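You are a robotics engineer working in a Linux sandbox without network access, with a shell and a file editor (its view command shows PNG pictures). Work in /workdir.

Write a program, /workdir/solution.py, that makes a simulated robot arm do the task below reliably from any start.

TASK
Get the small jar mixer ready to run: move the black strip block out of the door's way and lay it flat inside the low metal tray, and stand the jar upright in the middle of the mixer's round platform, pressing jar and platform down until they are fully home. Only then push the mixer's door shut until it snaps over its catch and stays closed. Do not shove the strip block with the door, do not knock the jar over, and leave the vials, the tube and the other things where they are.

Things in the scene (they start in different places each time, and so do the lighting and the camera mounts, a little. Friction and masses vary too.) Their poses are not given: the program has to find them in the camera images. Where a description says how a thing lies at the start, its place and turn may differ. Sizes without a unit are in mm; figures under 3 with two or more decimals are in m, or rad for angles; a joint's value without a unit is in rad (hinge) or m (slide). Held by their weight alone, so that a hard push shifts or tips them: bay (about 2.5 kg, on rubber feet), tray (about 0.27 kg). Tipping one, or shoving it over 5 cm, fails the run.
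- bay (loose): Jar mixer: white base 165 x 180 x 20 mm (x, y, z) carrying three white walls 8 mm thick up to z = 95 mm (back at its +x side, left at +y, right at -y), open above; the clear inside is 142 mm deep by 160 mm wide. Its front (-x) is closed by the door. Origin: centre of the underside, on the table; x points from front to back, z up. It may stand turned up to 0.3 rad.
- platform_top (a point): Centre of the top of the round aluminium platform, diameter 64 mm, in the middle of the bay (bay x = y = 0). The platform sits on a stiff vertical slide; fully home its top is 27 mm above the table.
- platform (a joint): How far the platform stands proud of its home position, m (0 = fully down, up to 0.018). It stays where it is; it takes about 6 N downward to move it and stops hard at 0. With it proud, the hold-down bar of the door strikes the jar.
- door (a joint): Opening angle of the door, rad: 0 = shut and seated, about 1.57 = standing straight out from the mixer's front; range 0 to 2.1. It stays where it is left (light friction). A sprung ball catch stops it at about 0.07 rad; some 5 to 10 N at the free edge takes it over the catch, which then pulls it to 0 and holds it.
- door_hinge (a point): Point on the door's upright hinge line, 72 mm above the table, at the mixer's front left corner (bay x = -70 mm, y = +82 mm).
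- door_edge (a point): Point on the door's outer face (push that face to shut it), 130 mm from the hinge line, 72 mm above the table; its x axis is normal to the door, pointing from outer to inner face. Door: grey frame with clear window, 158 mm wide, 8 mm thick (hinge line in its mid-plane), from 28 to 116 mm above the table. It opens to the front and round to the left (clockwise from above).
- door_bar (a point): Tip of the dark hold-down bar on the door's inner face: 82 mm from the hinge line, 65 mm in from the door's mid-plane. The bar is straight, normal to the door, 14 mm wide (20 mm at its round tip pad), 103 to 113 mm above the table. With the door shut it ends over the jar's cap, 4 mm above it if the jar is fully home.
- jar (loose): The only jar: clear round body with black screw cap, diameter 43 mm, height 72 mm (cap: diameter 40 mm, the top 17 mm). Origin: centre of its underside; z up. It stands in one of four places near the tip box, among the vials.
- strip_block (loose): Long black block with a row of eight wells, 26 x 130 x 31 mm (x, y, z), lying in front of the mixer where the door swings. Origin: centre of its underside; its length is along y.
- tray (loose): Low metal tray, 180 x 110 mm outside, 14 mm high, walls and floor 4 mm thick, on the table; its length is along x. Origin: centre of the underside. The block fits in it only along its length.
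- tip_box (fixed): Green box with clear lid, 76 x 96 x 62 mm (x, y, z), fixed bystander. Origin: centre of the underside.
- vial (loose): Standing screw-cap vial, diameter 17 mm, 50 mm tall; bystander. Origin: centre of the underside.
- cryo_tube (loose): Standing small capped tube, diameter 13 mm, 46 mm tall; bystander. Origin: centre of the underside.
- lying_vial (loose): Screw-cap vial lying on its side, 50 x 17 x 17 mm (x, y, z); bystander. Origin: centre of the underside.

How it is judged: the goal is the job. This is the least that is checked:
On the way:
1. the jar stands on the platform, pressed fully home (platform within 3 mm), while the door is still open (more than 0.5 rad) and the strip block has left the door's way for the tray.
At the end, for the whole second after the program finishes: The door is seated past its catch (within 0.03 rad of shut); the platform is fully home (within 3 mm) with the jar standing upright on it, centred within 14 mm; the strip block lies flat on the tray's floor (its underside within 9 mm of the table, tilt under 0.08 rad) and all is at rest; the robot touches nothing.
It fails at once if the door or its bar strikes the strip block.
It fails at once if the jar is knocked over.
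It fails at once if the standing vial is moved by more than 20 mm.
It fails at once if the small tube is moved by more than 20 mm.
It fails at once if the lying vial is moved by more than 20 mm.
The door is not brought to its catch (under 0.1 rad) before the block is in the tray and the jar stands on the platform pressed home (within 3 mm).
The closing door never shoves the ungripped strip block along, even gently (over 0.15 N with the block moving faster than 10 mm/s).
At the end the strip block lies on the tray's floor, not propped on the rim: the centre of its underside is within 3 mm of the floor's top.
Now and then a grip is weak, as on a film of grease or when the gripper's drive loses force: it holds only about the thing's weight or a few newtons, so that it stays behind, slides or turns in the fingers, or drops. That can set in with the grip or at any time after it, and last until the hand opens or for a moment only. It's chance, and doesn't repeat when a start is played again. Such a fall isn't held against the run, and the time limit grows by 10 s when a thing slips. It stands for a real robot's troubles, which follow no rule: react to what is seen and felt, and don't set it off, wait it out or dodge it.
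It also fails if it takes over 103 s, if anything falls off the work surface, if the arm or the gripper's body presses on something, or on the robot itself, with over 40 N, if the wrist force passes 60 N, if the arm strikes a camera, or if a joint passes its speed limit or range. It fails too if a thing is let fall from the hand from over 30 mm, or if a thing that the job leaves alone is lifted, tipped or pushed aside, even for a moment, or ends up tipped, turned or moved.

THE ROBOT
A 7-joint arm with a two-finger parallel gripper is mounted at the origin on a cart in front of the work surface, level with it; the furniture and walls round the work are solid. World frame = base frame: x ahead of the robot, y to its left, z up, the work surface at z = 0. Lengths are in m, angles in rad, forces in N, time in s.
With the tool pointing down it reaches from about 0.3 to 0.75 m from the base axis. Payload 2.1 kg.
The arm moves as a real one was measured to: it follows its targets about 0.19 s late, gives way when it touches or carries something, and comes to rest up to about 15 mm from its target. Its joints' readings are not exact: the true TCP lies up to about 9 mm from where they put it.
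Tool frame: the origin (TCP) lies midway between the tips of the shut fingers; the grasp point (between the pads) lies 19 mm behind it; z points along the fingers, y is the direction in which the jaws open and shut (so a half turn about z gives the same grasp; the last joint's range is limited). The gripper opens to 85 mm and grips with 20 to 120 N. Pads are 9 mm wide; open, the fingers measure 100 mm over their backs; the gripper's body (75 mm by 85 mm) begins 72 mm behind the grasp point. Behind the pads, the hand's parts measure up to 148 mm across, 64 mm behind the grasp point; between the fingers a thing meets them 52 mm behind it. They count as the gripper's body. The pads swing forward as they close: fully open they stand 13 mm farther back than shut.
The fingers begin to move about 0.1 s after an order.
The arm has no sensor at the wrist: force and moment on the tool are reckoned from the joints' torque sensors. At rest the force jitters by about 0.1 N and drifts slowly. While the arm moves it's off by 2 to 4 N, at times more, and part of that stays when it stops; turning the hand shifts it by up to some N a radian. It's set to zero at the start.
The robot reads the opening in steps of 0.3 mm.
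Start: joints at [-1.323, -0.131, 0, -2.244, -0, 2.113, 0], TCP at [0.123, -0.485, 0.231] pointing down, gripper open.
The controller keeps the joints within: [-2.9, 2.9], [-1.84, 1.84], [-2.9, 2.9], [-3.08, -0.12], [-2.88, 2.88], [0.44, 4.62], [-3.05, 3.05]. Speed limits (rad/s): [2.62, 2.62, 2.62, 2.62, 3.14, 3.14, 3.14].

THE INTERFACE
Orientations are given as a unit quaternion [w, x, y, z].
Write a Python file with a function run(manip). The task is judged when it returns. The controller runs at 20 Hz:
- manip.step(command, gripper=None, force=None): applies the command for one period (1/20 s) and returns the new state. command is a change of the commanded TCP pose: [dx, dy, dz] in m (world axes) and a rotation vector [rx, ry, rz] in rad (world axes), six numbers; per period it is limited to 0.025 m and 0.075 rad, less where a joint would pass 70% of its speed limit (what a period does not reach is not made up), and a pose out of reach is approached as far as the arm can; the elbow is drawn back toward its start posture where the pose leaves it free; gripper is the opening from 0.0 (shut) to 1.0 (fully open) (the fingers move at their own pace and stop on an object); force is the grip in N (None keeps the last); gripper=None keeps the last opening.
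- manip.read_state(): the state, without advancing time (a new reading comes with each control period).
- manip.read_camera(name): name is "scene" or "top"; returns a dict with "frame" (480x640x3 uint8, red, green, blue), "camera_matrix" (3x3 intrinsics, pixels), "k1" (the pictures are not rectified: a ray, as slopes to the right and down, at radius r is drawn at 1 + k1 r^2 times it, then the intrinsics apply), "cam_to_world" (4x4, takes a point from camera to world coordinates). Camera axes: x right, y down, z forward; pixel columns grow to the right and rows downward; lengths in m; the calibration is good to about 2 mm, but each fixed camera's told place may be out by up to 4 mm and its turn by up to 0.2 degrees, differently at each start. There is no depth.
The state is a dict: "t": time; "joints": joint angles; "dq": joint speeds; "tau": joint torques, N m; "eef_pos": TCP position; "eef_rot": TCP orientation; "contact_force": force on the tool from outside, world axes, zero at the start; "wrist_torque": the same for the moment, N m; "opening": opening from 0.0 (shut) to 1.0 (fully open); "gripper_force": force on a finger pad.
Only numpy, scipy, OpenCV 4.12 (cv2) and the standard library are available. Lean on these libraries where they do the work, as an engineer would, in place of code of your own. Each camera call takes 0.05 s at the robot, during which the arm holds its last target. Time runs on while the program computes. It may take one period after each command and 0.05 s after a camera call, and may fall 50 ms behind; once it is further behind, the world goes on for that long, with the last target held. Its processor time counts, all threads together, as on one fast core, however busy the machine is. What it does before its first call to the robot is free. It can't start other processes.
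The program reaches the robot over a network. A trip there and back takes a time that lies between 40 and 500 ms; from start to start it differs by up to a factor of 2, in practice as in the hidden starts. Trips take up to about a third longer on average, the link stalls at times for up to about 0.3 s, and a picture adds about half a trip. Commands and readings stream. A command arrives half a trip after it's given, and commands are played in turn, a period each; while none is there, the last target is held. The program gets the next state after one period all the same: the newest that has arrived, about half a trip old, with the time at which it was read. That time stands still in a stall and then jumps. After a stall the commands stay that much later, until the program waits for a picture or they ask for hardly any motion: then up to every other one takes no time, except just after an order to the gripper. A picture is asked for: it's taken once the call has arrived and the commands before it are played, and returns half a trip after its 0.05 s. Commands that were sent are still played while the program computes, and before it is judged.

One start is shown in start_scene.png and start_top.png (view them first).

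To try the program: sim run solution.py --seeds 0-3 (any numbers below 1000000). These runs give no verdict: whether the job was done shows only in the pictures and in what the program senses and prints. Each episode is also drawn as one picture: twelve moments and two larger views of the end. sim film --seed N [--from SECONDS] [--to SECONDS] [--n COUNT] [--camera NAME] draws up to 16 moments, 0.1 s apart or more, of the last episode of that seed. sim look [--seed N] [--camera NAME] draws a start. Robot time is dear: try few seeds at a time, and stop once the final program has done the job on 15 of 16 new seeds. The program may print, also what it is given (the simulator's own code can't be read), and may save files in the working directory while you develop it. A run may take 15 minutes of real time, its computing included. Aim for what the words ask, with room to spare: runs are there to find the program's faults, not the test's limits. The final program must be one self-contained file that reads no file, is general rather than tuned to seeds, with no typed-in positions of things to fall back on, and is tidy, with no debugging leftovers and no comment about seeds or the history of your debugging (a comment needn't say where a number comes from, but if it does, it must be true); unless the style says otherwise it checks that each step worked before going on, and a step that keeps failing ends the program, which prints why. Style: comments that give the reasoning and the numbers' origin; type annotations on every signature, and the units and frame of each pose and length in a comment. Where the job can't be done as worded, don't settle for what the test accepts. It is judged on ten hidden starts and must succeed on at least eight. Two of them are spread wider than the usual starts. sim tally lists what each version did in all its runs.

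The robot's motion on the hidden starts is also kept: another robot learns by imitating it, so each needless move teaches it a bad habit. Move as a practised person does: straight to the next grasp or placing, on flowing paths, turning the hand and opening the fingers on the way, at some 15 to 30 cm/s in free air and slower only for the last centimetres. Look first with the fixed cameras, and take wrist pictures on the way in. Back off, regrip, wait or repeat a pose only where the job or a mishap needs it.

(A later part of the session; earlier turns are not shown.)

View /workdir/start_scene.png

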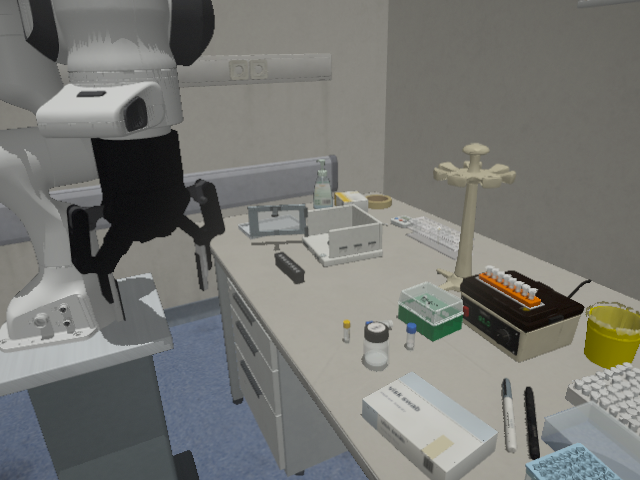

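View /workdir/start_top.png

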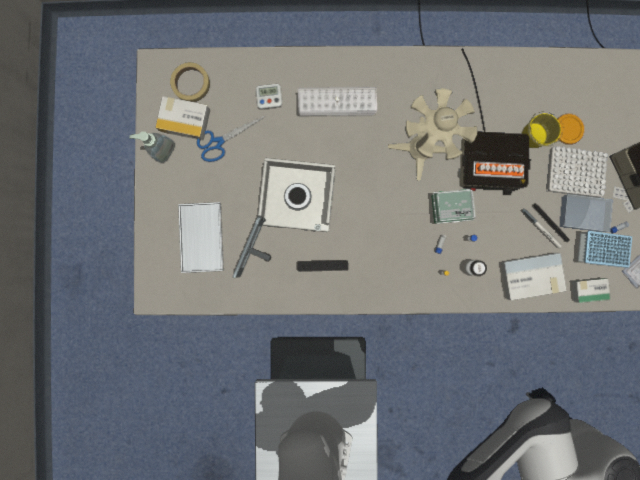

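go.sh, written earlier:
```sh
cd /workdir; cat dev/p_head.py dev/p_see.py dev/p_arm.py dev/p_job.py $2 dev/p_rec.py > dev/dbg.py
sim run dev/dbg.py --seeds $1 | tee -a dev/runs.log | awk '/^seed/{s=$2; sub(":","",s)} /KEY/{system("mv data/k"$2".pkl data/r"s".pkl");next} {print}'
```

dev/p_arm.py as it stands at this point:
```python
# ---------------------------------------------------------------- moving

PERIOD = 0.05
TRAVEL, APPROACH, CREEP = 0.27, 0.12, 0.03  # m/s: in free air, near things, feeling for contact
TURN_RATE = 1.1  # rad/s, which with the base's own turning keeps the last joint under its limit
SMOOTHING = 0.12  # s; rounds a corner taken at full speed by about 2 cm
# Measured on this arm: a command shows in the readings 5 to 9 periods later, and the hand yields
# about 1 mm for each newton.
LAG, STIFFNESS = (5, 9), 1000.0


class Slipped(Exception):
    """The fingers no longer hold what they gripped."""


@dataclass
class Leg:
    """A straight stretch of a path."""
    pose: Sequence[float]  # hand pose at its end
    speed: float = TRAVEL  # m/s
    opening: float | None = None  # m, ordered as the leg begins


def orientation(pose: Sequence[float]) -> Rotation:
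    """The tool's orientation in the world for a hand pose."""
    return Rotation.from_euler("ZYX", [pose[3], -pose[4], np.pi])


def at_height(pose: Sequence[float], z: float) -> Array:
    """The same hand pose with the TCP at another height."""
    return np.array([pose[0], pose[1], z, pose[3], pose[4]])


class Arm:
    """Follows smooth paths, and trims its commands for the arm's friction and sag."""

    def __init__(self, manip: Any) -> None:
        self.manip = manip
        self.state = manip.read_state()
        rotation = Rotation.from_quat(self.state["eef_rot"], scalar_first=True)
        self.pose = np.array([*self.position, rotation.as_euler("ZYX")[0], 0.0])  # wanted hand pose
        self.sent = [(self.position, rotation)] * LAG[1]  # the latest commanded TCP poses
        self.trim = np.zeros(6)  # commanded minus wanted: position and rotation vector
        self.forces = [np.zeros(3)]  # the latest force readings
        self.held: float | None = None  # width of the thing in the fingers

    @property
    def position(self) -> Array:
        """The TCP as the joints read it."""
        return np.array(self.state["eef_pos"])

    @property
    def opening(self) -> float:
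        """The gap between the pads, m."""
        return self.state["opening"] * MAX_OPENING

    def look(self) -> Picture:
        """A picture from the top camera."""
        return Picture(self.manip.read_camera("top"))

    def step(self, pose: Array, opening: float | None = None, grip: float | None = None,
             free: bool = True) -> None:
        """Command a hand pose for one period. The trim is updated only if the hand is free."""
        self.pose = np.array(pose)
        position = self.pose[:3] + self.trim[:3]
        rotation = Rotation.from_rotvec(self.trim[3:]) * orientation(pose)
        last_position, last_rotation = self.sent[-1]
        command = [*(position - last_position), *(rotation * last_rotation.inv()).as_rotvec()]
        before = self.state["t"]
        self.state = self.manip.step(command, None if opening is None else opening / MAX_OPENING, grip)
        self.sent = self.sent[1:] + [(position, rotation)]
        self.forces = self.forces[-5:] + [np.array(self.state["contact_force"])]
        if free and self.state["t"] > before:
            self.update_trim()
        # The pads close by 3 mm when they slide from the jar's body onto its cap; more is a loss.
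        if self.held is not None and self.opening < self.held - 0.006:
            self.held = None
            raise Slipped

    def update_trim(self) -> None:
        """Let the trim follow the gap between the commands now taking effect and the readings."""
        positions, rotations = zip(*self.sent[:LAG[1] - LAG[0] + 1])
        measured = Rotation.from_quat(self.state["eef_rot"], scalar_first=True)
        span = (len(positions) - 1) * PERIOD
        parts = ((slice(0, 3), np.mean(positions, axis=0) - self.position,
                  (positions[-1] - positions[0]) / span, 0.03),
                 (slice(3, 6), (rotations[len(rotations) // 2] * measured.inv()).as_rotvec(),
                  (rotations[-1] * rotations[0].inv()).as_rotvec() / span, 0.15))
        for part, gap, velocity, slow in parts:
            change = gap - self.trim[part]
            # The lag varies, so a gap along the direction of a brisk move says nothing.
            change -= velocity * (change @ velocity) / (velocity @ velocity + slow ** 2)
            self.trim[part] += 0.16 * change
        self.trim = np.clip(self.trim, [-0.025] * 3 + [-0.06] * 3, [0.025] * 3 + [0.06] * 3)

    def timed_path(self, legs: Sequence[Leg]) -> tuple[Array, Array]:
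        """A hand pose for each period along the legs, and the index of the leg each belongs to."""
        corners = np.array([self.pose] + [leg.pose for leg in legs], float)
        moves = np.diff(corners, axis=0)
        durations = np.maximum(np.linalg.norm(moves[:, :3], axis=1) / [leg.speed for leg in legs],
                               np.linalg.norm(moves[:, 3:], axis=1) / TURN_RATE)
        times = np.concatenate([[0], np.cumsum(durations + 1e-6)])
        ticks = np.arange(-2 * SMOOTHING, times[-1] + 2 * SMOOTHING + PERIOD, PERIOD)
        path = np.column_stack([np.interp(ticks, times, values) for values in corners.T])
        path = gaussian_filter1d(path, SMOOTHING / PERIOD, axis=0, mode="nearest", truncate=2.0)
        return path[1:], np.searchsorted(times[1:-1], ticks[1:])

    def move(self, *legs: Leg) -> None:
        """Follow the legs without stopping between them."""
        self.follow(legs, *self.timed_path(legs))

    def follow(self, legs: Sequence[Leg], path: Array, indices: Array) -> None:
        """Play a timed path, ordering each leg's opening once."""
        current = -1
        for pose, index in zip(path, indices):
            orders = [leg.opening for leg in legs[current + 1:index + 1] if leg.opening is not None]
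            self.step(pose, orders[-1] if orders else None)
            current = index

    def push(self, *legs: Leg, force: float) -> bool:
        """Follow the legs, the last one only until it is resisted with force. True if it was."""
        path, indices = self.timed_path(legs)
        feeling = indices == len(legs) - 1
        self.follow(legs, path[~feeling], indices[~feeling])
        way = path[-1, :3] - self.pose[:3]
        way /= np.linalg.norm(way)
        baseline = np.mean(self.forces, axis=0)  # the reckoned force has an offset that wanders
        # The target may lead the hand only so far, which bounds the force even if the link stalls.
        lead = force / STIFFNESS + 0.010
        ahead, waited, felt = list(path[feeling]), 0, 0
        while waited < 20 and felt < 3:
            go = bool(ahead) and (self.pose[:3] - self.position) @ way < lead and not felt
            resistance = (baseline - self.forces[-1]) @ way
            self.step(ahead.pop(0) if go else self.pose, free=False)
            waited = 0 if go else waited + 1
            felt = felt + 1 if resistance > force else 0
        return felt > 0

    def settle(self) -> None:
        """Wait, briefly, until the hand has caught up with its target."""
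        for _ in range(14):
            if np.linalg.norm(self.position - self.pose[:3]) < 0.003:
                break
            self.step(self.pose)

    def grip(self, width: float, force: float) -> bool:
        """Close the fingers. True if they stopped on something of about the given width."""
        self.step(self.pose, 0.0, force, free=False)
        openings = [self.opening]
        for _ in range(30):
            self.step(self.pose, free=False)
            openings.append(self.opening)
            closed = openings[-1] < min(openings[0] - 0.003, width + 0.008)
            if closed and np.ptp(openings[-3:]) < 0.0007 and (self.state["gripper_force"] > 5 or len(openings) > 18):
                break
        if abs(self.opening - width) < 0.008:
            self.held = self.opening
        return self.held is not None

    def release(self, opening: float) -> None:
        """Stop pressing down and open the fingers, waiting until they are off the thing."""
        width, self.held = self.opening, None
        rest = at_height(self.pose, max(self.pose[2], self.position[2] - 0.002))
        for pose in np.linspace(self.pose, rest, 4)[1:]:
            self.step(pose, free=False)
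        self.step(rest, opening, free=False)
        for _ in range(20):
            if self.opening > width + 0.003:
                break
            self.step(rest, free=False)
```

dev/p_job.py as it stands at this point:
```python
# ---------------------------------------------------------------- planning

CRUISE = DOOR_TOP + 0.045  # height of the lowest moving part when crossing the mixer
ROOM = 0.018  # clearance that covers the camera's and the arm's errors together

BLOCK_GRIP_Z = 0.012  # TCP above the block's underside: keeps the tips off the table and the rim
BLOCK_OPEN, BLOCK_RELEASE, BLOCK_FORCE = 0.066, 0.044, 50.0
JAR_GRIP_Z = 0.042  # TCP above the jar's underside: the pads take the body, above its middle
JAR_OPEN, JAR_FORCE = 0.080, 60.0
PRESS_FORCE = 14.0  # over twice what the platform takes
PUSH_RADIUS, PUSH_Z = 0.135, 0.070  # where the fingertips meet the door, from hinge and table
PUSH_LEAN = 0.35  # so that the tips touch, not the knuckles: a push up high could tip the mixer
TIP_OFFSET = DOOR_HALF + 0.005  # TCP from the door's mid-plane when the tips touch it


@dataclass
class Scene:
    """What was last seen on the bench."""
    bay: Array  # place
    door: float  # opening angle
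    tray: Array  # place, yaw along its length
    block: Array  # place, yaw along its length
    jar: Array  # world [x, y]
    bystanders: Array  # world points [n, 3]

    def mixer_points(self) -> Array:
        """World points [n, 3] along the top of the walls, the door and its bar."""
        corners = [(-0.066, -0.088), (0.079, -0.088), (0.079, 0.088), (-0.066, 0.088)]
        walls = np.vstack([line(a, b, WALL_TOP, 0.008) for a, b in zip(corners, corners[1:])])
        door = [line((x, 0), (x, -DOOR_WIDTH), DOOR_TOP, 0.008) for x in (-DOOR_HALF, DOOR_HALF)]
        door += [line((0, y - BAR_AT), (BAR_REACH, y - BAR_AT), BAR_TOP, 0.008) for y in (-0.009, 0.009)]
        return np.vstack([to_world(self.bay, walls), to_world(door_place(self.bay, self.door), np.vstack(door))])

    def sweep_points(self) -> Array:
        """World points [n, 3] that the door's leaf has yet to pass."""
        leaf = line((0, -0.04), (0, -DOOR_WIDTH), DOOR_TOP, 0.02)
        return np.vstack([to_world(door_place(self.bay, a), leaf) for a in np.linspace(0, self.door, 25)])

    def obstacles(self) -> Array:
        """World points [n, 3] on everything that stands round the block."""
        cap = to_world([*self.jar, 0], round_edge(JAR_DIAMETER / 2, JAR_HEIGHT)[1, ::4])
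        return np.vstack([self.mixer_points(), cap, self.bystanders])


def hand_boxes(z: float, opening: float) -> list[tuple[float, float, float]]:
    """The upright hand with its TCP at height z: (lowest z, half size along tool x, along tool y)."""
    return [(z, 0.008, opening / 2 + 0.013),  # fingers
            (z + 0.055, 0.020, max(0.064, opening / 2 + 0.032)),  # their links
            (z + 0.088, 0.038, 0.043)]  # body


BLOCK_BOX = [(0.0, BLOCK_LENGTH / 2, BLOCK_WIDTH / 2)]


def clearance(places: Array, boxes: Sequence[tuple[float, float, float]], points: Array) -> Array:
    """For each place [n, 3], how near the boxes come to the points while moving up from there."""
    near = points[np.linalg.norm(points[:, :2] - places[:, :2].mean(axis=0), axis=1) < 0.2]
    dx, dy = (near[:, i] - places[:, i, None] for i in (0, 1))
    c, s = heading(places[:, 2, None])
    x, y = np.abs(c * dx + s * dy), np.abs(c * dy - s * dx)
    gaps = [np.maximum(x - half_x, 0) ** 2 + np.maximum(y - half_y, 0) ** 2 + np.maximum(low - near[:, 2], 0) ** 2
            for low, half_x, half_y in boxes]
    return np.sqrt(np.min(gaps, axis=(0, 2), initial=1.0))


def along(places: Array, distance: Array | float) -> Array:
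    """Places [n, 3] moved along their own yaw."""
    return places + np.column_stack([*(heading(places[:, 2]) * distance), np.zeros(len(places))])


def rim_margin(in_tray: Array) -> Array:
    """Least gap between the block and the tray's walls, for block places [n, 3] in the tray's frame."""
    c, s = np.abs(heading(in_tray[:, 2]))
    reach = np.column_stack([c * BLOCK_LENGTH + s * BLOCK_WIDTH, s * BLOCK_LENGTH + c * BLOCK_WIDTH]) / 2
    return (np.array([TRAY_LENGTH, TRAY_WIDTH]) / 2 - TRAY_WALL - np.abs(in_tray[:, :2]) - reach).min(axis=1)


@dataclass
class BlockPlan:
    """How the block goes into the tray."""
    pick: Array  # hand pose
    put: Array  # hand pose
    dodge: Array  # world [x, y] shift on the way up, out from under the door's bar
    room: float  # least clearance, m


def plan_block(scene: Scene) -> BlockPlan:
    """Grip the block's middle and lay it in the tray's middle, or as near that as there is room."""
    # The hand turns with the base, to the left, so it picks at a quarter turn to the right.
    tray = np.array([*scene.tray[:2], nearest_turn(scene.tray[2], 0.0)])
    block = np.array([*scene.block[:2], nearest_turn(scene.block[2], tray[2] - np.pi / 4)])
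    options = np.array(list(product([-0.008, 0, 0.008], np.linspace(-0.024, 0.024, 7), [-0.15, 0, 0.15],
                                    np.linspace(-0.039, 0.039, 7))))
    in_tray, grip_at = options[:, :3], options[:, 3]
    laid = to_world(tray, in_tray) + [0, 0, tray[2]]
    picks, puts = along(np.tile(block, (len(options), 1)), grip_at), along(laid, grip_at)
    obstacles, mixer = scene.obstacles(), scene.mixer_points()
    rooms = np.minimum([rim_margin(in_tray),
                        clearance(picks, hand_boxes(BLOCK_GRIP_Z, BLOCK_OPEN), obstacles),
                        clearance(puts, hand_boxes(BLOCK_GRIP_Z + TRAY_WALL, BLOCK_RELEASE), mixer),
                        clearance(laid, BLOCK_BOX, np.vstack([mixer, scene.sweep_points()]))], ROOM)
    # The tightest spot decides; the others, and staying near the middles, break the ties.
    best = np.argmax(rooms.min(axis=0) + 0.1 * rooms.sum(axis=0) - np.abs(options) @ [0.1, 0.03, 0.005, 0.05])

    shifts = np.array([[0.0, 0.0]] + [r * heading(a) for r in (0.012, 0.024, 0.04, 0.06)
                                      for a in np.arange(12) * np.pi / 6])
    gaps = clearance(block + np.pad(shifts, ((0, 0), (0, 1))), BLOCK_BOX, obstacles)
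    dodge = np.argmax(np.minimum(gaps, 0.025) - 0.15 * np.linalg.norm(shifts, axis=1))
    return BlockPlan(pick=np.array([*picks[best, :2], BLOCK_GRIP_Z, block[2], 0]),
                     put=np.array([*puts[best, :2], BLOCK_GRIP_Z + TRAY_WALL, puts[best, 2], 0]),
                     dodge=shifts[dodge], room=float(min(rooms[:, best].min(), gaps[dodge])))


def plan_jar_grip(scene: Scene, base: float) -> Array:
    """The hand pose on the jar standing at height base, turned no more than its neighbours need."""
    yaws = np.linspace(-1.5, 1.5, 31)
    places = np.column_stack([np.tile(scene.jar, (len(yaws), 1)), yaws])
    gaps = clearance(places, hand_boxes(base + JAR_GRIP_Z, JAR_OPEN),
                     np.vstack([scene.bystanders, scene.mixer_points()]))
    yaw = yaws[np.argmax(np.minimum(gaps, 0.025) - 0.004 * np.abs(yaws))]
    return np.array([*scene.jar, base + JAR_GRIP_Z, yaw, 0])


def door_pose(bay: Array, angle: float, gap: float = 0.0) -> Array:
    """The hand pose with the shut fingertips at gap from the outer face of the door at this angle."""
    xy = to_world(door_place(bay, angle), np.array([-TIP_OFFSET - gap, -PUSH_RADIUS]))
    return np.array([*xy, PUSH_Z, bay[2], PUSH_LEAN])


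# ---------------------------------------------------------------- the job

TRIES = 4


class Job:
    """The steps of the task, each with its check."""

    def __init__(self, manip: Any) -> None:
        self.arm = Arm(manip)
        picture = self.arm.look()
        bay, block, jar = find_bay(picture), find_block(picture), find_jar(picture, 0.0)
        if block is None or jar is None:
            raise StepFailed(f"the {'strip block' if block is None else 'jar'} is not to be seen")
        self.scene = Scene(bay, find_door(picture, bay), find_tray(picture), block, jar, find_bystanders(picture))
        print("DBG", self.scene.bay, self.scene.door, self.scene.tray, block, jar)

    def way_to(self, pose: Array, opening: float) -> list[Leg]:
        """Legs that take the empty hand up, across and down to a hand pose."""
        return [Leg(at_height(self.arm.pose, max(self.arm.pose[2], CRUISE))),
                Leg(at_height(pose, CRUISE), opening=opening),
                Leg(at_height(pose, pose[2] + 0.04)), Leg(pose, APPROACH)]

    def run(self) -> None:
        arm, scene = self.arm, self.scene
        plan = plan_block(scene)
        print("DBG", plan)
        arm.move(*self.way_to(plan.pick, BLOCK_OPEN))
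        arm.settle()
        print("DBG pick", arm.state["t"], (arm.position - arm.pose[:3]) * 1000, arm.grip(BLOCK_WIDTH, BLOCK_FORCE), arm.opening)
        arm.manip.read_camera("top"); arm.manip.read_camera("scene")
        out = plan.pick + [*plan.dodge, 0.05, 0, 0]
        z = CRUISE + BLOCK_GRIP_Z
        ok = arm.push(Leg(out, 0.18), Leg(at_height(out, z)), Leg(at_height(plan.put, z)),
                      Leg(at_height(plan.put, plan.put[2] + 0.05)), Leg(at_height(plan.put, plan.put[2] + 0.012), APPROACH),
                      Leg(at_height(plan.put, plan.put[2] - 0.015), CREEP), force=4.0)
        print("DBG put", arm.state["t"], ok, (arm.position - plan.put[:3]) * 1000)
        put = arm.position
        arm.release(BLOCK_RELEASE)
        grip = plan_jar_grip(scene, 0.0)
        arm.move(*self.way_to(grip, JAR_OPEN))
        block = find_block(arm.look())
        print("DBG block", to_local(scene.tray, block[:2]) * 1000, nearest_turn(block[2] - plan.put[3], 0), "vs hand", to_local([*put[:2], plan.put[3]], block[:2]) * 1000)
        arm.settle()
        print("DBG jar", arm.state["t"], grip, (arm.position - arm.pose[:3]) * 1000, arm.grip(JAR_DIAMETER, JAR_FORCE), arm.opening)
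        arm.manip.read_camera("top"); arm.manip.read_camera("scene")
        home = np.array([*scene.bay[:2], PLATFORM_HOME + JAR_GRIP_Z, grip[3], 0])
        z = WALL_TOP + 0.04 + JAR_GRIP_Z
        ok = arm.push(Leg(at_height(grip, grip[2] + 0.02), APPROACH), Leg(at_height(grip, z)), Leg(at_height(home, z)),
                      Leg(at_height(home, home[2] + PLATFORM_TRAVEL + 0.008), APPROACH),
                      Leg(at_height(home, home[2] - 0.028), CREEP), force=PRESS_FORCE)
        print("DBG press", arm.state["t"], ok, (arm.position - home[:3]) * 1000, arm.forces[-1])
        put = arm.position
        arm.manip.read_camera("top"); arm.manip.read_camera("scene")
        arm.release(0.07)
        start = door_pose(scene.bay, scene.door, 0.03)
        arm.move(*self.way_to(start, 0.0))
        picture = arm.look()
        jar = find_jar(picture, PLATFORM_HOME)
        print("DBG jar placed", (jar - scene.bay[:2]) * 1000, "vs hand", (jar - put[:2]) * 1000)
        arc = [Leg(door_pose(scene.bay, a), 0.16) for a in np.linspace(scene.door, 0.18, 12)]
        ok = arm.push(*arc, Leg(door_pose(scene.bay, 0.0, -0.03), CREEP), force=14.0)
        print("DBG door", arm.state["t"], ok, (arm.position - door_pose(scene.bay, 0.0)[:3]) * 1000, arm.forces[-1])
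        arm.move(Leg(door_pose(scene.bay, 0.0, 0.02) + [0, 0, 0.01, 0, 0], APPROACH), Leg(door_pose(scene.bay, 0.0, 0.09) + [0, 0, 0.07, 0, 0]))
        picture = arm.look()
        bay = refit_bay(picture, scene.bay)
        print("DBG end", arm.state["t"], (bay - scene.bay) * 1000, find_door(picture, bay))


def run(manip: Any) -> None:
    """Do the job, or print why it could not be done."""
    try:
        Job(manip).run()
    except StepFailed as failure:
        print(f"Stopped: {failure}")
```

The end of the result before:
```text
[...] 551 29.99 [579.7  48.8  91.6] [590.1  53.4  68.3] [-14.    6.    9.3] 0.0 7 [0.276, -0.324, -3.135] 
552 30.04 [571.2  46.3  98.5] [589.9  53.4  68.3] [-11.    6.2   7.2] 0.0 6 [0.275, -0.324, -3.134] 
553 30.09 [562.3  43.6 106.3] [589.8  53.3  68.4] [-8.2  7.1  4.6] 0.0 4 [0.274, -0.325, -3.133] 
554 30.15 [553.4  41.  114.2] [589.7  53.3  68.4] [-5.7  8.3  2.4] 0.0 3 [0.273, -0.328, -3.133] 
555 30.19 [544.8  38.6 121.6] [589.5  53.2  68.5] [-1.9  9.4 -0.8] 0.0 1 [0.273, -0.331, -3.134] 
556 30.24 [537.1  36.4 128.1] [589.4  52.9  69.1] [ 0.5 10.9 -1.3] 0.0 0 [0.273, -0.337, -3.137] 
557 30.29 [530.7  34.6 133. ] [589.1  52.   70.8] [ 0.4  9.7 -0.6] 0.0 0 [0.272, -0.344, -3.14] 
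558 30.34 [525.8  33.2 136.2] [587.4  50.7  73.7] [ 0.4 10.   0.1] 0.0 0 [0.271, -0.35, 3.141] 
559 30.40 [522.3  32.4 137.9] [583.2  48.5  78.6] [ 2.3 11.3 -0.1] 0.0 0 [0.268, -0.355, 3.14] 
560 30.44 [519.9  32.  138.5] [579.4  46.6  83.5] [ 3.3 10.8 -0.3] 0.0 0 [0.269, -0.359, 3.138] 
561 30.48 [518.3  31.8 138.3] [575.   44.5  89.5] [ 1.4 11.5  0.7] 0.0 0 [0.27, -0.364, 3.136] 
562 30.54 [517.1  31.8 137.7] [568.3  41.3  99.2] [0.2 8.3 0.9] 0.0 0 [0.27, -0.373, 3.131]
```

```bash
cd /workdir; python3 - <<'E'
s=open("dev/p_arm.py").read()
s=s.replace('''# Measured on this arm: a command shows in the readings 5 to 9 periods later, and the hand yields
# about 1 mm for each newton.
LAG, STIFFNESS = (5, 9), 1000.0''','''# Measured on this arm: a command shows in the readings 5 to 9 periods later, and at its softest the
# hand yields with about 550 N/m.
LAG, STIFFNESS = (5, 9), 550.0''')
s=s.replace("TRAVEL, APPROACH, CREEP = 0.27, 0.12, 0.03","TRAVEL, APPROACH, CREEP = 0.27, 0.12, 0.035")
s=s.replace('''        self.held: float''','''        self.pressing = np.zeros(3)  # direction of an expected contact, along which nothing is trimmed
        self.blocked = 0  # periods for which a contact may still show in the readings
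        self.held: float''')
s=s.replace('''    def step(self, pose: Array, opening: float | None = None, grip: float | None = None,
             free: bool = True) -> None:
        """Command a hand pose for one period. The trim is updated only if the hand is free."""''','''    def step(self, pose: Array, opening: float | None = None, grip: float | None = None) -> None:
        """Command a hand pose for one period."""''')
s=s.replace('''        if free and self.state["t"] > before:
''','''        self.blocked = max(self.blocked - 1, 0)
        if not self.blocked and self.state["t"] > before:
''')
s=s.replace('''            self.trim[part] += 0.16 * change
''','''            changes.append(change)
        changes[0] -= self.pressing * (changes[0] @ self.pressing)
        self.trim += 0.18 * np.concatenate(changes)
''').replace("        for part, gap, velocity, slow in parts:","        changes = []\n        for part, gap, velocity, slow in parts:")
a=s.index("    def push"); 
s=s[:a]+'''    def push(self, *legs: Leg, force: float, snap: bool = False) -> Array | None:
        """Follow the legs and feel along the last, whose end is as far as the hand may get.

        Stops on meeting the given force or, with snap, when a lesser one gives way. Returns where
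        the TCP was at that moment, or None if neither happened. The pressure is then taken off.
        """
        end, start = np.array(legs[-1].pose), np.array(legs[-2].pose if len(legs) > 1 else self.pose)
        way = (end - start)[:3] / np.linalg.norm((end - start)[:3])
        # The arm is a spring, so its target must run ahead of the hand to build the force. Bounding
        # that lead bounds the force, even while the link stalls.
        lead = force / STIFFNESS + 0.012
        legs = (*legs[:-1], Leg(end + [*(way * lead), 0, 0], legs[-1].speed))
        path, indices = self.timed_path(legs)
        feeling = indices == len(legs) - 1
        self.follow(legs, path[~feeling], indices[~feeling])
        baseline = np.mean(self.forces, axis=0)  # the reckoned force has an offset that wanders
        ahead, waited, firm, peak, stop = list(path[feeling]), 0, 0, 0.0, None
        self.pressing = way
        try:
            while stop is None and waited < 20 and (end[:3] - self.position) @ way > 0:
                go = bool(ahead) and (self.sent[0][0] - self.position) @ way < lead
                self.step(ahead.pop(0) if go else self.pose)
                resistance = (baseline - self.forces[-1]) @ way
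                waited = 0 if go else waited + 1
                firm = firm + 1 if resistance > force else 0
                peak = max(peak, (baseline - np.median(self.forces[-3:], axis=0)) @ way)
                if resistance > 3.0:
                    self.blocked = LAG[1]
                if firm >= 2 or (snap and peak > 5.0 and resistance < peak - 4.0):
                    stop = self.position
        finally:
            self.pressing = np.zeros(3)
        excess = max((self.pose[:3] - self.position) @ way - 0.003, 0.0)
        self.blocked = 2 * LAG[1]
        for pose in np.linspace(self.pose, self.pose - [*(way * excess), 0, 0], 4)[1:]:
            self.step(pose)
        return stop

    def settle(self) -> None:
        """Wait, briefly, until the hand has caught up with its target."""
        for _ in range(12):
            if np.linalg.norm(self.position - self.pose[:3]) < 0.004:
                break
            self.step(self.pose)

    def grip(self, width: float, force: float) -> None:
        """Close the fingers on a thing of about the given width; raises Slipped if it is not there."""
        self.step(self.pose, 0.0, force)
        openings = [self.opening]
        for _ in range(30):
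            self.step(self.pose)
            openings.append(self.opening)
            if self.opening < openings[0] - 0.003 and np.ptp(openings[-2:]) < 0.0007 and self.state["gripper_force"] > 1:
                break
        self.blocked = LAG[1]  # the thing ties the hand to the table until it is lifted
        print("DBG grip", self.state["t"], (self.position - self.pose[:3]) * 1000, self.opening, self.state["gripper_force"])
        # The pads give: on firm things the opening reads 2 to 3 mm short.
        if abs(self.opening + 0.0025 - width) > 0.008:
            raise Slipped
        self.held = self.opening

    def release(self, opening: float) -> None:
        """Open the fingers, waiting until they are off the thing."""
        width, self.held = self.opening, None
        self.step(self.pose, opening)
        for _ in range(20):
            if self.opening > width + 0.002:
                break
            self.step(self.pose)


'''
open("dev/p_arm.py","w").write(s)

s=open("dev/p_job.py").read()
a=s.index("    def run(self)"); b=s.index("def run(manip")
s=s[:a]+'''    def stand_aside(self, side: float, opening: float) -> None:
        """Swing the arm to the left (+1) or right (-1), so that the camera sees what lay under it."""
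        x, y, _, yaw, _ = self.arm.pose
        bearing = np.clip(np.arctan2(y, x) + 0.7 * side, -1.25, 1.0)
        up = at_height(self.arm.pose, max(self.arm.pose[2], CRUISE))
        self.arm.move(Leg(up, opening=opening), Leg([*(0.45 * heading(bearing)), CRUISE, yaw, 0]))

    # ---- the block

    def carry_block(self) -> None:
        """Pick the block up and set it down in the tray."""
        arm, plan = self.arm, plan_block(self.scene)
        print("DBG", plan)
        arm.move(*self.way_to(plan.pick, BLOCK_OPEN))
        arm.settle()
        arm.grip(BLOCK_WIDTH, BLOCK_FORCE)
        # The fingers centre the block across its width only; allow for where they met its length.
        met = to_local(plan.pick[[0, 1, 3]], arm.position)[0]
        put = plan.put + [*(heading(plan.put[3]) * met), 0, 0, 0]
        out, over = plan.pick + [*plan.dodge, 0.05, 0, 0], CRUISE + BLOCK_GRIP_Z
        stop = arm.push(Leg(out, 0.18), Leg(at_height(out, over)), Leg(at_height(put, over)),
                        Leg(at_height(put, put[2] + 0.05)), Leg(at_height(put, put[2] + 0.010), APPROACH),
                        Leg(at_height(put, put[2] - 0.008), CREEP), force=4.0)
        print("DBG put", arm.state["t"], stop is not None, (arm.position - put[:3]) * 1000)
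        self.put = arm.position - (put[:3] - plan.put[:3]), plan.put[3]
        arm.release(BLOCK_RELEASE)

    def stow_block(self) -> None:
        """Get the block into the tray. The check is made from the jar, where the hand goes next."""
        scene = self.scene
        for _ in range(TRIES):
            try:
                self.carry_block()
                self.arm.move(*self.way_to(plan_jar_grip(scene, 0.0), JAR_OPEN))
            except Slipped:
                print("The block slipped.", self.arm.state["t"], self.arm.position)
                self.stand_aside(-1, BLOCK_OPEN)
            block = find_block(self.arm.look())
            if block is None:
                raise StepFailed("the strip block is no longer to be seen")
            scene.block = block
            in_tray = np.array([[*to_local(scene.tray, block[:2]), block[2] - scene.tray[2]]])
            if hasattr(self, "put"): print("DBG block", in_tray * 1000, "vs hand", to_local([*self.put[0][:2], self.put[1]], block[:2]) * 1000)
            if rim_margin(in_tray)[0] > 0.002:
                return
        raise StepFailed("the strip block would not go into the tray")

    # ---- the jar

    def carry_jar(self, base: float) -> bool:
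        """Take the jar, standing at height base, to the platform and press. True if it went home."""
        arm, scene = self.arm, self.scene
        grip = plan_jar_grip(scene, base)
        if np.linalg.norm(arm.pose[:3] - grip[:3]) > 0.001:
            arm.move(*self.way_to(grip, JAR_OPEN))
        arm.settle()
        arm.grip(CAP_DIAMETER, JAR_FORCE)
        met = to_local(grip[[0, 1, 3]], arm.position)[0]
        home = np.array([*(scene.bay[:2] + heading(grip[3]) * met), PLATFORM_HOME + JAR_GRIP_Z, grip[3], 0])
        over = WALL_TOP + 0.04 + JAR_GRIP_Z
        stop = arm.push(Leg(at_height(grip, grip[2] + 0.02), APPROACH), Leg(at_height(grip, over)), Leg(at_height(home, over)),
                        Leg(at_height(home, home[2] + 0.06)),
                        Leg(at_height(home, home[2] + PLATFORM_TRAVEL + 0.006), APPROACH),
                        Leg(at_height(home, home[2] - 0.008), CREEP), force=PRESS_FORCE)
        print("DBG press", arm.state["t"], stop is not None, (arm.position - home[:3]) * 1000, arm.forces[-1], "yaw", grip[3])
        self.put = arm.position[:2] - heading(grip[3]) * met, grip[3]
        arm.release(0.066)
        return stop is not None

    def seat_jar(self) -> None:
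        """Get the jar home. The check is made from behind the door, where the hand goes next."""
        scene, base = self.scene, 0.0
        for _ in range(TRIES):
            try:
                home = self.carry_jar(base)
                self.arm.move(*self.way_to(door_pose(scene.bay, scene.door, 0.03), 0.0))
            except Slipped:
                print("The jar slipped.", self.arm.state["t"], self.arm.position)
                home = False
                self.stand_aside(1, JAR_OPEN)
            picture = self.arm.look()
            jar = find_jar(picture, PLATFORM_HOME)
            if jar is None:
                raise StepFailed("the jar is not to be seen upright")
            off_centre = np.linalg.norm(jar - scene.bay[:2])
            print("DBG jar placed", (jar - scene.bay[:2]) * 1000, "vs hand", to_local([*self.put[0][:2], self.put[1]], jar) * 1000)
            if home and off_centre < 0.014:
                return
            base = PLATFORM_HOME if off_centre < 0.08 else 0.0
            scene.jar = find_jar(picture, base)
        raise StepFailed("the jar would not go home")

    # ---- the door

    def shut_door(self) -> None:
        """Swing the door to its catch, push it over and draw back, clear of the camera's view."""
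        arm, scene = self.arm, self.scene
        for attempt in range(TRIES):
            slow_from = min(scene.door + 0.1, 0.13)  # the catch is met at 0.07
            arc = [Leg(door_pose(scene.bay, a), 0.17) for a in np.linspace(max(scene.door, slow_from), slow_from, 14)]
            stop = arm.push(*arc, Leg(door_pose(scene.bay, 0.0, -0.015), CREEP), force=17.0 + attempt, snap=True)
            print("DBG door", arm.state["t"], stop is not None, (arm.position - door_pose(scene.bay, 0.0)[:3]) * 1000, arm.forces[-1])
            arm.move(Leg(at_height(door_pose(scene.bay, 0.0, 0.02), PUSH_Z + 0.005), 0.18),
                     Leg(at_height(door_pose(scene.bay, 0.0, 0.08), PUSH_Z + 0.05)))
            picture = arm.look()
            bay = refit_bay(picture, scene.bay)
            scene.door = find_door(picture, bay)
            print("DBG end", arm.state["t"], (bay - scene.bay) * 1000, scene.door)
            scene.bay = bay
            if scene.door < 0.025:
                return
        raise StepFailed("the door would not snap shut")


'''+s[b:]
s=s.replace("        Job(manip).run()\n","        job = Job(manip)\n        job.stow_block()\n        job.seat_jar()\n        job.shut_door()\n")
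open("dev/p_job.py","w").write(s)
E
time bash dev/go.sh 2-9
```

```text
seed 2: ran (27.54 s, 0.27 s of it while the program computed)
  peaks (forces smoothed over 0.04 s; joint_speed as a share of its limit): {'wrist_N': 24.7, 'joint_speed': 0.38}
  printed:
    DBG [ 0.642 -0.063 -0.245] 1.7467499999999998 [0.504 0.241 0.083] [ 0.452 -0.103  1.418] [ 0.436 -0.331]
    DBG BlockPlan(pick=array([ 0.452, -0.103,  0.012, -1.724,  0.   ]), put=array([0.504, 0.241, 0.016, 0.083, 0.   ]), dodge=array([0., 0.]), room=0.018)
    DBG grip 4.375 [ 4.01   0.352 -0.063] 0.023738290398126465 50.728819251062305
    DBG put 8.5917 True [ 4.301  2.2   -0.164]
    DBG block [[8.771 7.382 7.083]] vs hand [4.302 5.547]
    DBG grip 13.6667 [ 4.695 -1.915  1.104] 0.03798126463700234 64.47259220803971
    DBG press 18.3 True [ 4.568 -1.595  0.15 ] [-2.289  0.911 18.802] yaw -0.5
    DBG jar placed [8.24  3.251] vs hand [0.9   6.013]
    DBG door 24.9167 True [ 4.102  0.811 -0.084] [-15.252   3.37   10.373]
    DBG end 25.825 [ 0.79  -0.271  4.666] 0.00025
seed 3: ran (27.96 s, 0.3 s of it while the program computed)
  peaks (forces smoothed over 0.04 s; joint_speed as a share of its limit): {'wrist_N': 20.11, 'joint_speed': 0.51}
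  printed:
    DBG [ 0.672 -0.054  0.051] 1.5087499999999998 [0.455 0.336 0.046] [ 0.506 -0.144  1.388] [ 0.5   -0.287]
    DBG BlockPlan(pick=array([ 0.506, -0.144,  0.012, -1.754,  0.   ]), put=array([0.455, 0.336, 0.016, 0.046, 0.   ]), dodge=array([0., 0.]), room=0.018)
    DBG grip 4.4417 [ 4.974 -1.021 -0.985] 0.023738290398126465 51.23443241289351
    DBG put 8.925 True [ 5.261  4.603 -1.657]
    DBG block [[ 0.913  4.484 -7.91 ]] vs hand [-4.555  0.131]
    DBG grip 14.375 [ 5.69  -1.362  2.453] 0.03771750585480094 61.46619504292289
    DBG press 18.975 True [ 7.727 -0.613  2.042] [-3.889 -1.657 13.808] yaw 0.40000000000000013
    DBG jar placed [5.639 1.882] vs hand [-0.951  3.111]
    DBG door 25.3667 True [ 5.55   0.689 -3.339] [-16.757  -1.717   5.328]
    DBG end 26.2583 [1.622 0.229 4.657] 0.00725
seed 4: ran (31.72 s, 0.2 s of it while the program computed)
  peaks (forces smoothed over 0.04 s; joint_speed as a share of its limit): {'wrist_N': 18.77, 'joint_speed': 0.47}
  printed:
    DBG [ 0.626  0.134 -0.25 ] 1.7562499999999999 [0.483 0.371 0.14 ] [0.446 0.1   1.339] [ 0.461 -0.403]
    DBG BlockPlan(pick=array([ 0.446,  0.1  ,  0.012, -1.802,  0.   ]), put=array([0.483, 0.371, 0.016, 0.14 , 0.   ]), dodge=array([0., 0.]), room=0.018)
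    DBG grip 5.5 [ 5.496  0.877 -1.988] 0.023738290398126465 51.05051961319987
    DBG put 10.35 True [ 6.585  2.105 -2.255]
    DBG block [[ 1.141  6.297 16.745]] vs hand [-5.672  5.129]
    DBG grip 17.0167 [ 4.679 -1.529 -1.868] 0.03877254098360655 62.085992358722706
    DBG press 22.4167 True [ 9.04   0.011 -4.019] [ 4.27   1.591 17.503] yaw 0.0
    DBG jar placed [3.98  4.627] vs hand [-5.06   4.616]
    DBG door 29.1083 True [12.366 -4.152  1.089] [-7.358  3.59   6.956]
    DBG end 30.0583 [ 2.548 -0.235  9.555] 0.00375
seed 5: ran (28.14 s, 0.6 s of it while the program computed)
  peaks (forces smoothed over 0.04 s; joint_speed as a share of its limit): {'wrist_N': 19.06, 'joint_speed': 0.46}
  printed:
    DBG [ 0.66  -0.018 -0.133] 1.52175 [0.487 0.386 0.234] [ 0.481 -0.079  1.736] [ 0.443 -0.292]
    DBG BlockPlan(pick=array([ 0.481, -0.079,  0.012, -1.406,  0.   ]), put=array([0.487, 0.386, 0.016, 0.234, 0.   ]), dodge=array([0., 0.]), room=0.018)
    DBG grip 4.825 [ 3.92  -0.07  -0.764] 0.023738290398126465 51.013733059808146
    DBG put 9.0667 True [ 6.083  3.624 -0.797]
    DBG block [[ 9.508  5.475 16.716]] vs hand [2.75  3.363]
    DBG grip 14.5083 [ 4.327 -1.237 -0.401] 0.03798126463700234 65.2515781071088
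    DBG press 19.2583 True [ 5.158 -0.423 -0.9  ] [-4.978 -3.812 18.226] yaw 0.0
    DBG jar placed [3.605 2.01 ] vs hand [-1.553  2.433]
    DBG door 25.625 True [10.692  0.158 -1.654] [-12.668  -1.614   1.622]
    DBG end 26.5 [ 5.159 -1.051 23.068] -0.002
seed 6: ran (30.84 s, 0.29 s of it while the program computed)
  peaks (forces smoothed over 0.04 s; joint_speed as a share of its limit): {'wrist_N': 24.19, 'joint_speed': 0.43}
  printed:
    DBG [ 0.686  0.028 -0.068] 1.91225 [0.468 0.213 0.243] [ 0.512 -0.035  1.273] [ 0.469 -0.259]
    DBG BlockPlan(pick=array([ 0.523,  0.003,  0.012, -1.868,  0.   ]), put=array([0.424, 0.227, 0.016, 0.243, 0.   ]), dodge=array([0., 0.]), room=0.014000000000000004)
    DBG grip 5.4667 [ 6.297 -1.06  -5.932] 0.024002049180327868 51.24333448754555
    DBG put 10.9167 True [ 4.     2.263 -7.244]
    DBG block [[  3.589  25.815 -25.928]] vs hand [38.162  0.582]
    DBG grip 16.5667 [ 3.594 -1.727  2.668] 0.03771750585480094 62.46109561886328
    DBG press 21.425 True [ 7.806 -0.658  2.705] [-10.459  -3.187  18.827] yaw 0.20000000000000018
    DBG jar placed [4.87  2.535] vs hand [-2.242  3.713]
    DBG door 28.2583 True [ 4.444  2.783 -0.484] [-19.693   1.078   6.483]
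    DBG end 29.1667 [0.264 0.04  0.299] 0.0075
seed 7: ran (29.25 s, 0.32 s of it while the program computed)
  peaks (forces smoothed over 0.04 s; joint_speed as a share of its limit): {'wrist_N': 22.29, 'joint_speed': 0.43}
  printed:
    DBG [ 0.686  0.094 -0.161] 1.62425 [ 0.536  0.335 -0.029] [0.501 0.064 1.39 ] [ 0.391 -0.31 ]
    DBG BlockPlan(pick=array([ 0.501,  0.064,  0.012, -1.752,  0.   ]), put=array([ 0.536,  0.335,  0.016, -0.029,  0.   ]), dodge=array([-0.01 , -0.006]), room=0.018)
    DBG grip 5.0667 [ 5.345  1.804 -1.086] 0.023738290398126465 51.184091378208905
    DBG put 9.3667 True [7.566 3.08  1.131]
    DBG block [[   6.361    6.751 3164.939]] vs hand [-1.112  3.45 ]
    DBG grip 15.4917 [ 2.95  -2.806  2.445] 0.03771750585480094 61.96186781060533
    DBG press 20.6 True [ 6.215 -1.613  2.471] [-6.834  1.265 19.407] yaw 0.0
    DBG jar placed [1.012 1.177] vs hand [-5.203  2.79 ]
    DBG door 26.7583 True [6.039 0.438 2.865] [-26.954   3.946  20.173]
    DBG end 27.6583 [ 0.769 -0.161  4.253] 0.003
seed 8: ran (30.97 s, 0.32 s of it while the program computed)
  peaks (forces smoothed over 0.04 s; joint_speed as a share of its limit): {'wrist_N': 24.56, 'joint_speed': 0.55}
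  printed:
    DBG [0.636 0.117 0.176] 1.8677499999999998 [ 0.503  0.331 -0.157] [0.48  0.015 1.727] [ 0.52  -0.385]
    DBG BlockPlan(pick=array([ 0.48 ,  0.015,  0.012, -1.414,  0.   ]), put=array([ 0.503,  0.331,  0.016, -0.157,  0.   ]), dodge=array([0., 0.]), room=0.018)
    DBG grip 5.45 [ 5.201 -0.48  -4.131] 0.024002049180327868 50.60766952259655
    DBG put 9.8333 True [ 8.021  2.837 -4.087]
    DBG block [[   4.507    6.486 3138.667]] vs hand [-2.971  2.43 ]
    DBG grip 16.2583 [ 4.2   -1.01  -1.383] 0.03850878220140515 62.17097447462152
    DBG press 21.6583 True [ 8.043  0.131 -3.945] [ 3.672  0.925 17.44 ] yaw 0.0
    DBG jar placed [2.331 1.824] vs hand [-5.712  1.693]
    DBG door 28.35 True [5.86  5.104 1.427] [-6.778  0.672  8.762]
    DBG end 29.2583 [0.408 0.051 2.351] 0.00425
seed 9: ran (28.27 s, 0.24 s of it while the program computed)
  peaks (forces smoothed over 0.04 s; joint_speed as a share of its limit): {'wrist_N': 17.9, 'joint_speed': 0.54}
  printed:
    DBG [ 0.692 -0.051  0.163] 1.7794999999999999 [0.586 0.352 0.163] [ 0.538 -0.136  1.696] [ 0.441 -0.347]
    DBG BlockPlan(pick=array([ 0.538, -0.136,  0.012, -1.446,  0.   ]), put=array([0.586, 0.352, 0.016, 0.163, 0.   ]), dodge=array([0., 0.]), room=0.018)
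    DBG grip 4.35 [ 3.305 -1.656 -1.748] 0.023738290398126465 51.48158584081102
    DBG put 8.75 True [ 7.277  2.118 -2.044]
    DBG block [[16.676  6.744 -0.464]] vs hand [9.151 5.836]
    DBG grip 14.275 [ 4.519 -1.584 -0.351] 0.03771750585480094 61.086457859065035
    DBG press 18.975 True [ 7.022 -2.309 -0.83 ] [-3.599  3.468 15.747] yaw -0.3999999999999999
    DBG jar placed [7.981 6.164] vs hand [-2.416  8.178]
    DBG door 25.6917 False [21.767 -4.629 -3.517] [-14.424  -0.276   4.348]
    DBG end 26.6917 [  6.01   -1.54  121.865] -0.046
seed 2 drawn, picture: /workdir/pics/film_29_2.png
seed 3 drawn, picture: /workdir/pics/film_29_3.png
seed 4 drawn, picture: /workdir/pics/film_29_4.png
seed 5 drawn, picture: /workdir/pics/film_29_5.png
seed 6 drawn, picture: /workdir/pics/film_29_6.png
seed 7 drawn, picture: /workdir/pics/film_29_7.png
seed 8 drawn, picture: /workdir/pics/film_29_8.png
seed 9 drawn, picture: /workdir/pics/film_29_9.png
8 run

real	2m58.731s
user	0m0.080s
sys	0m0.058s
```

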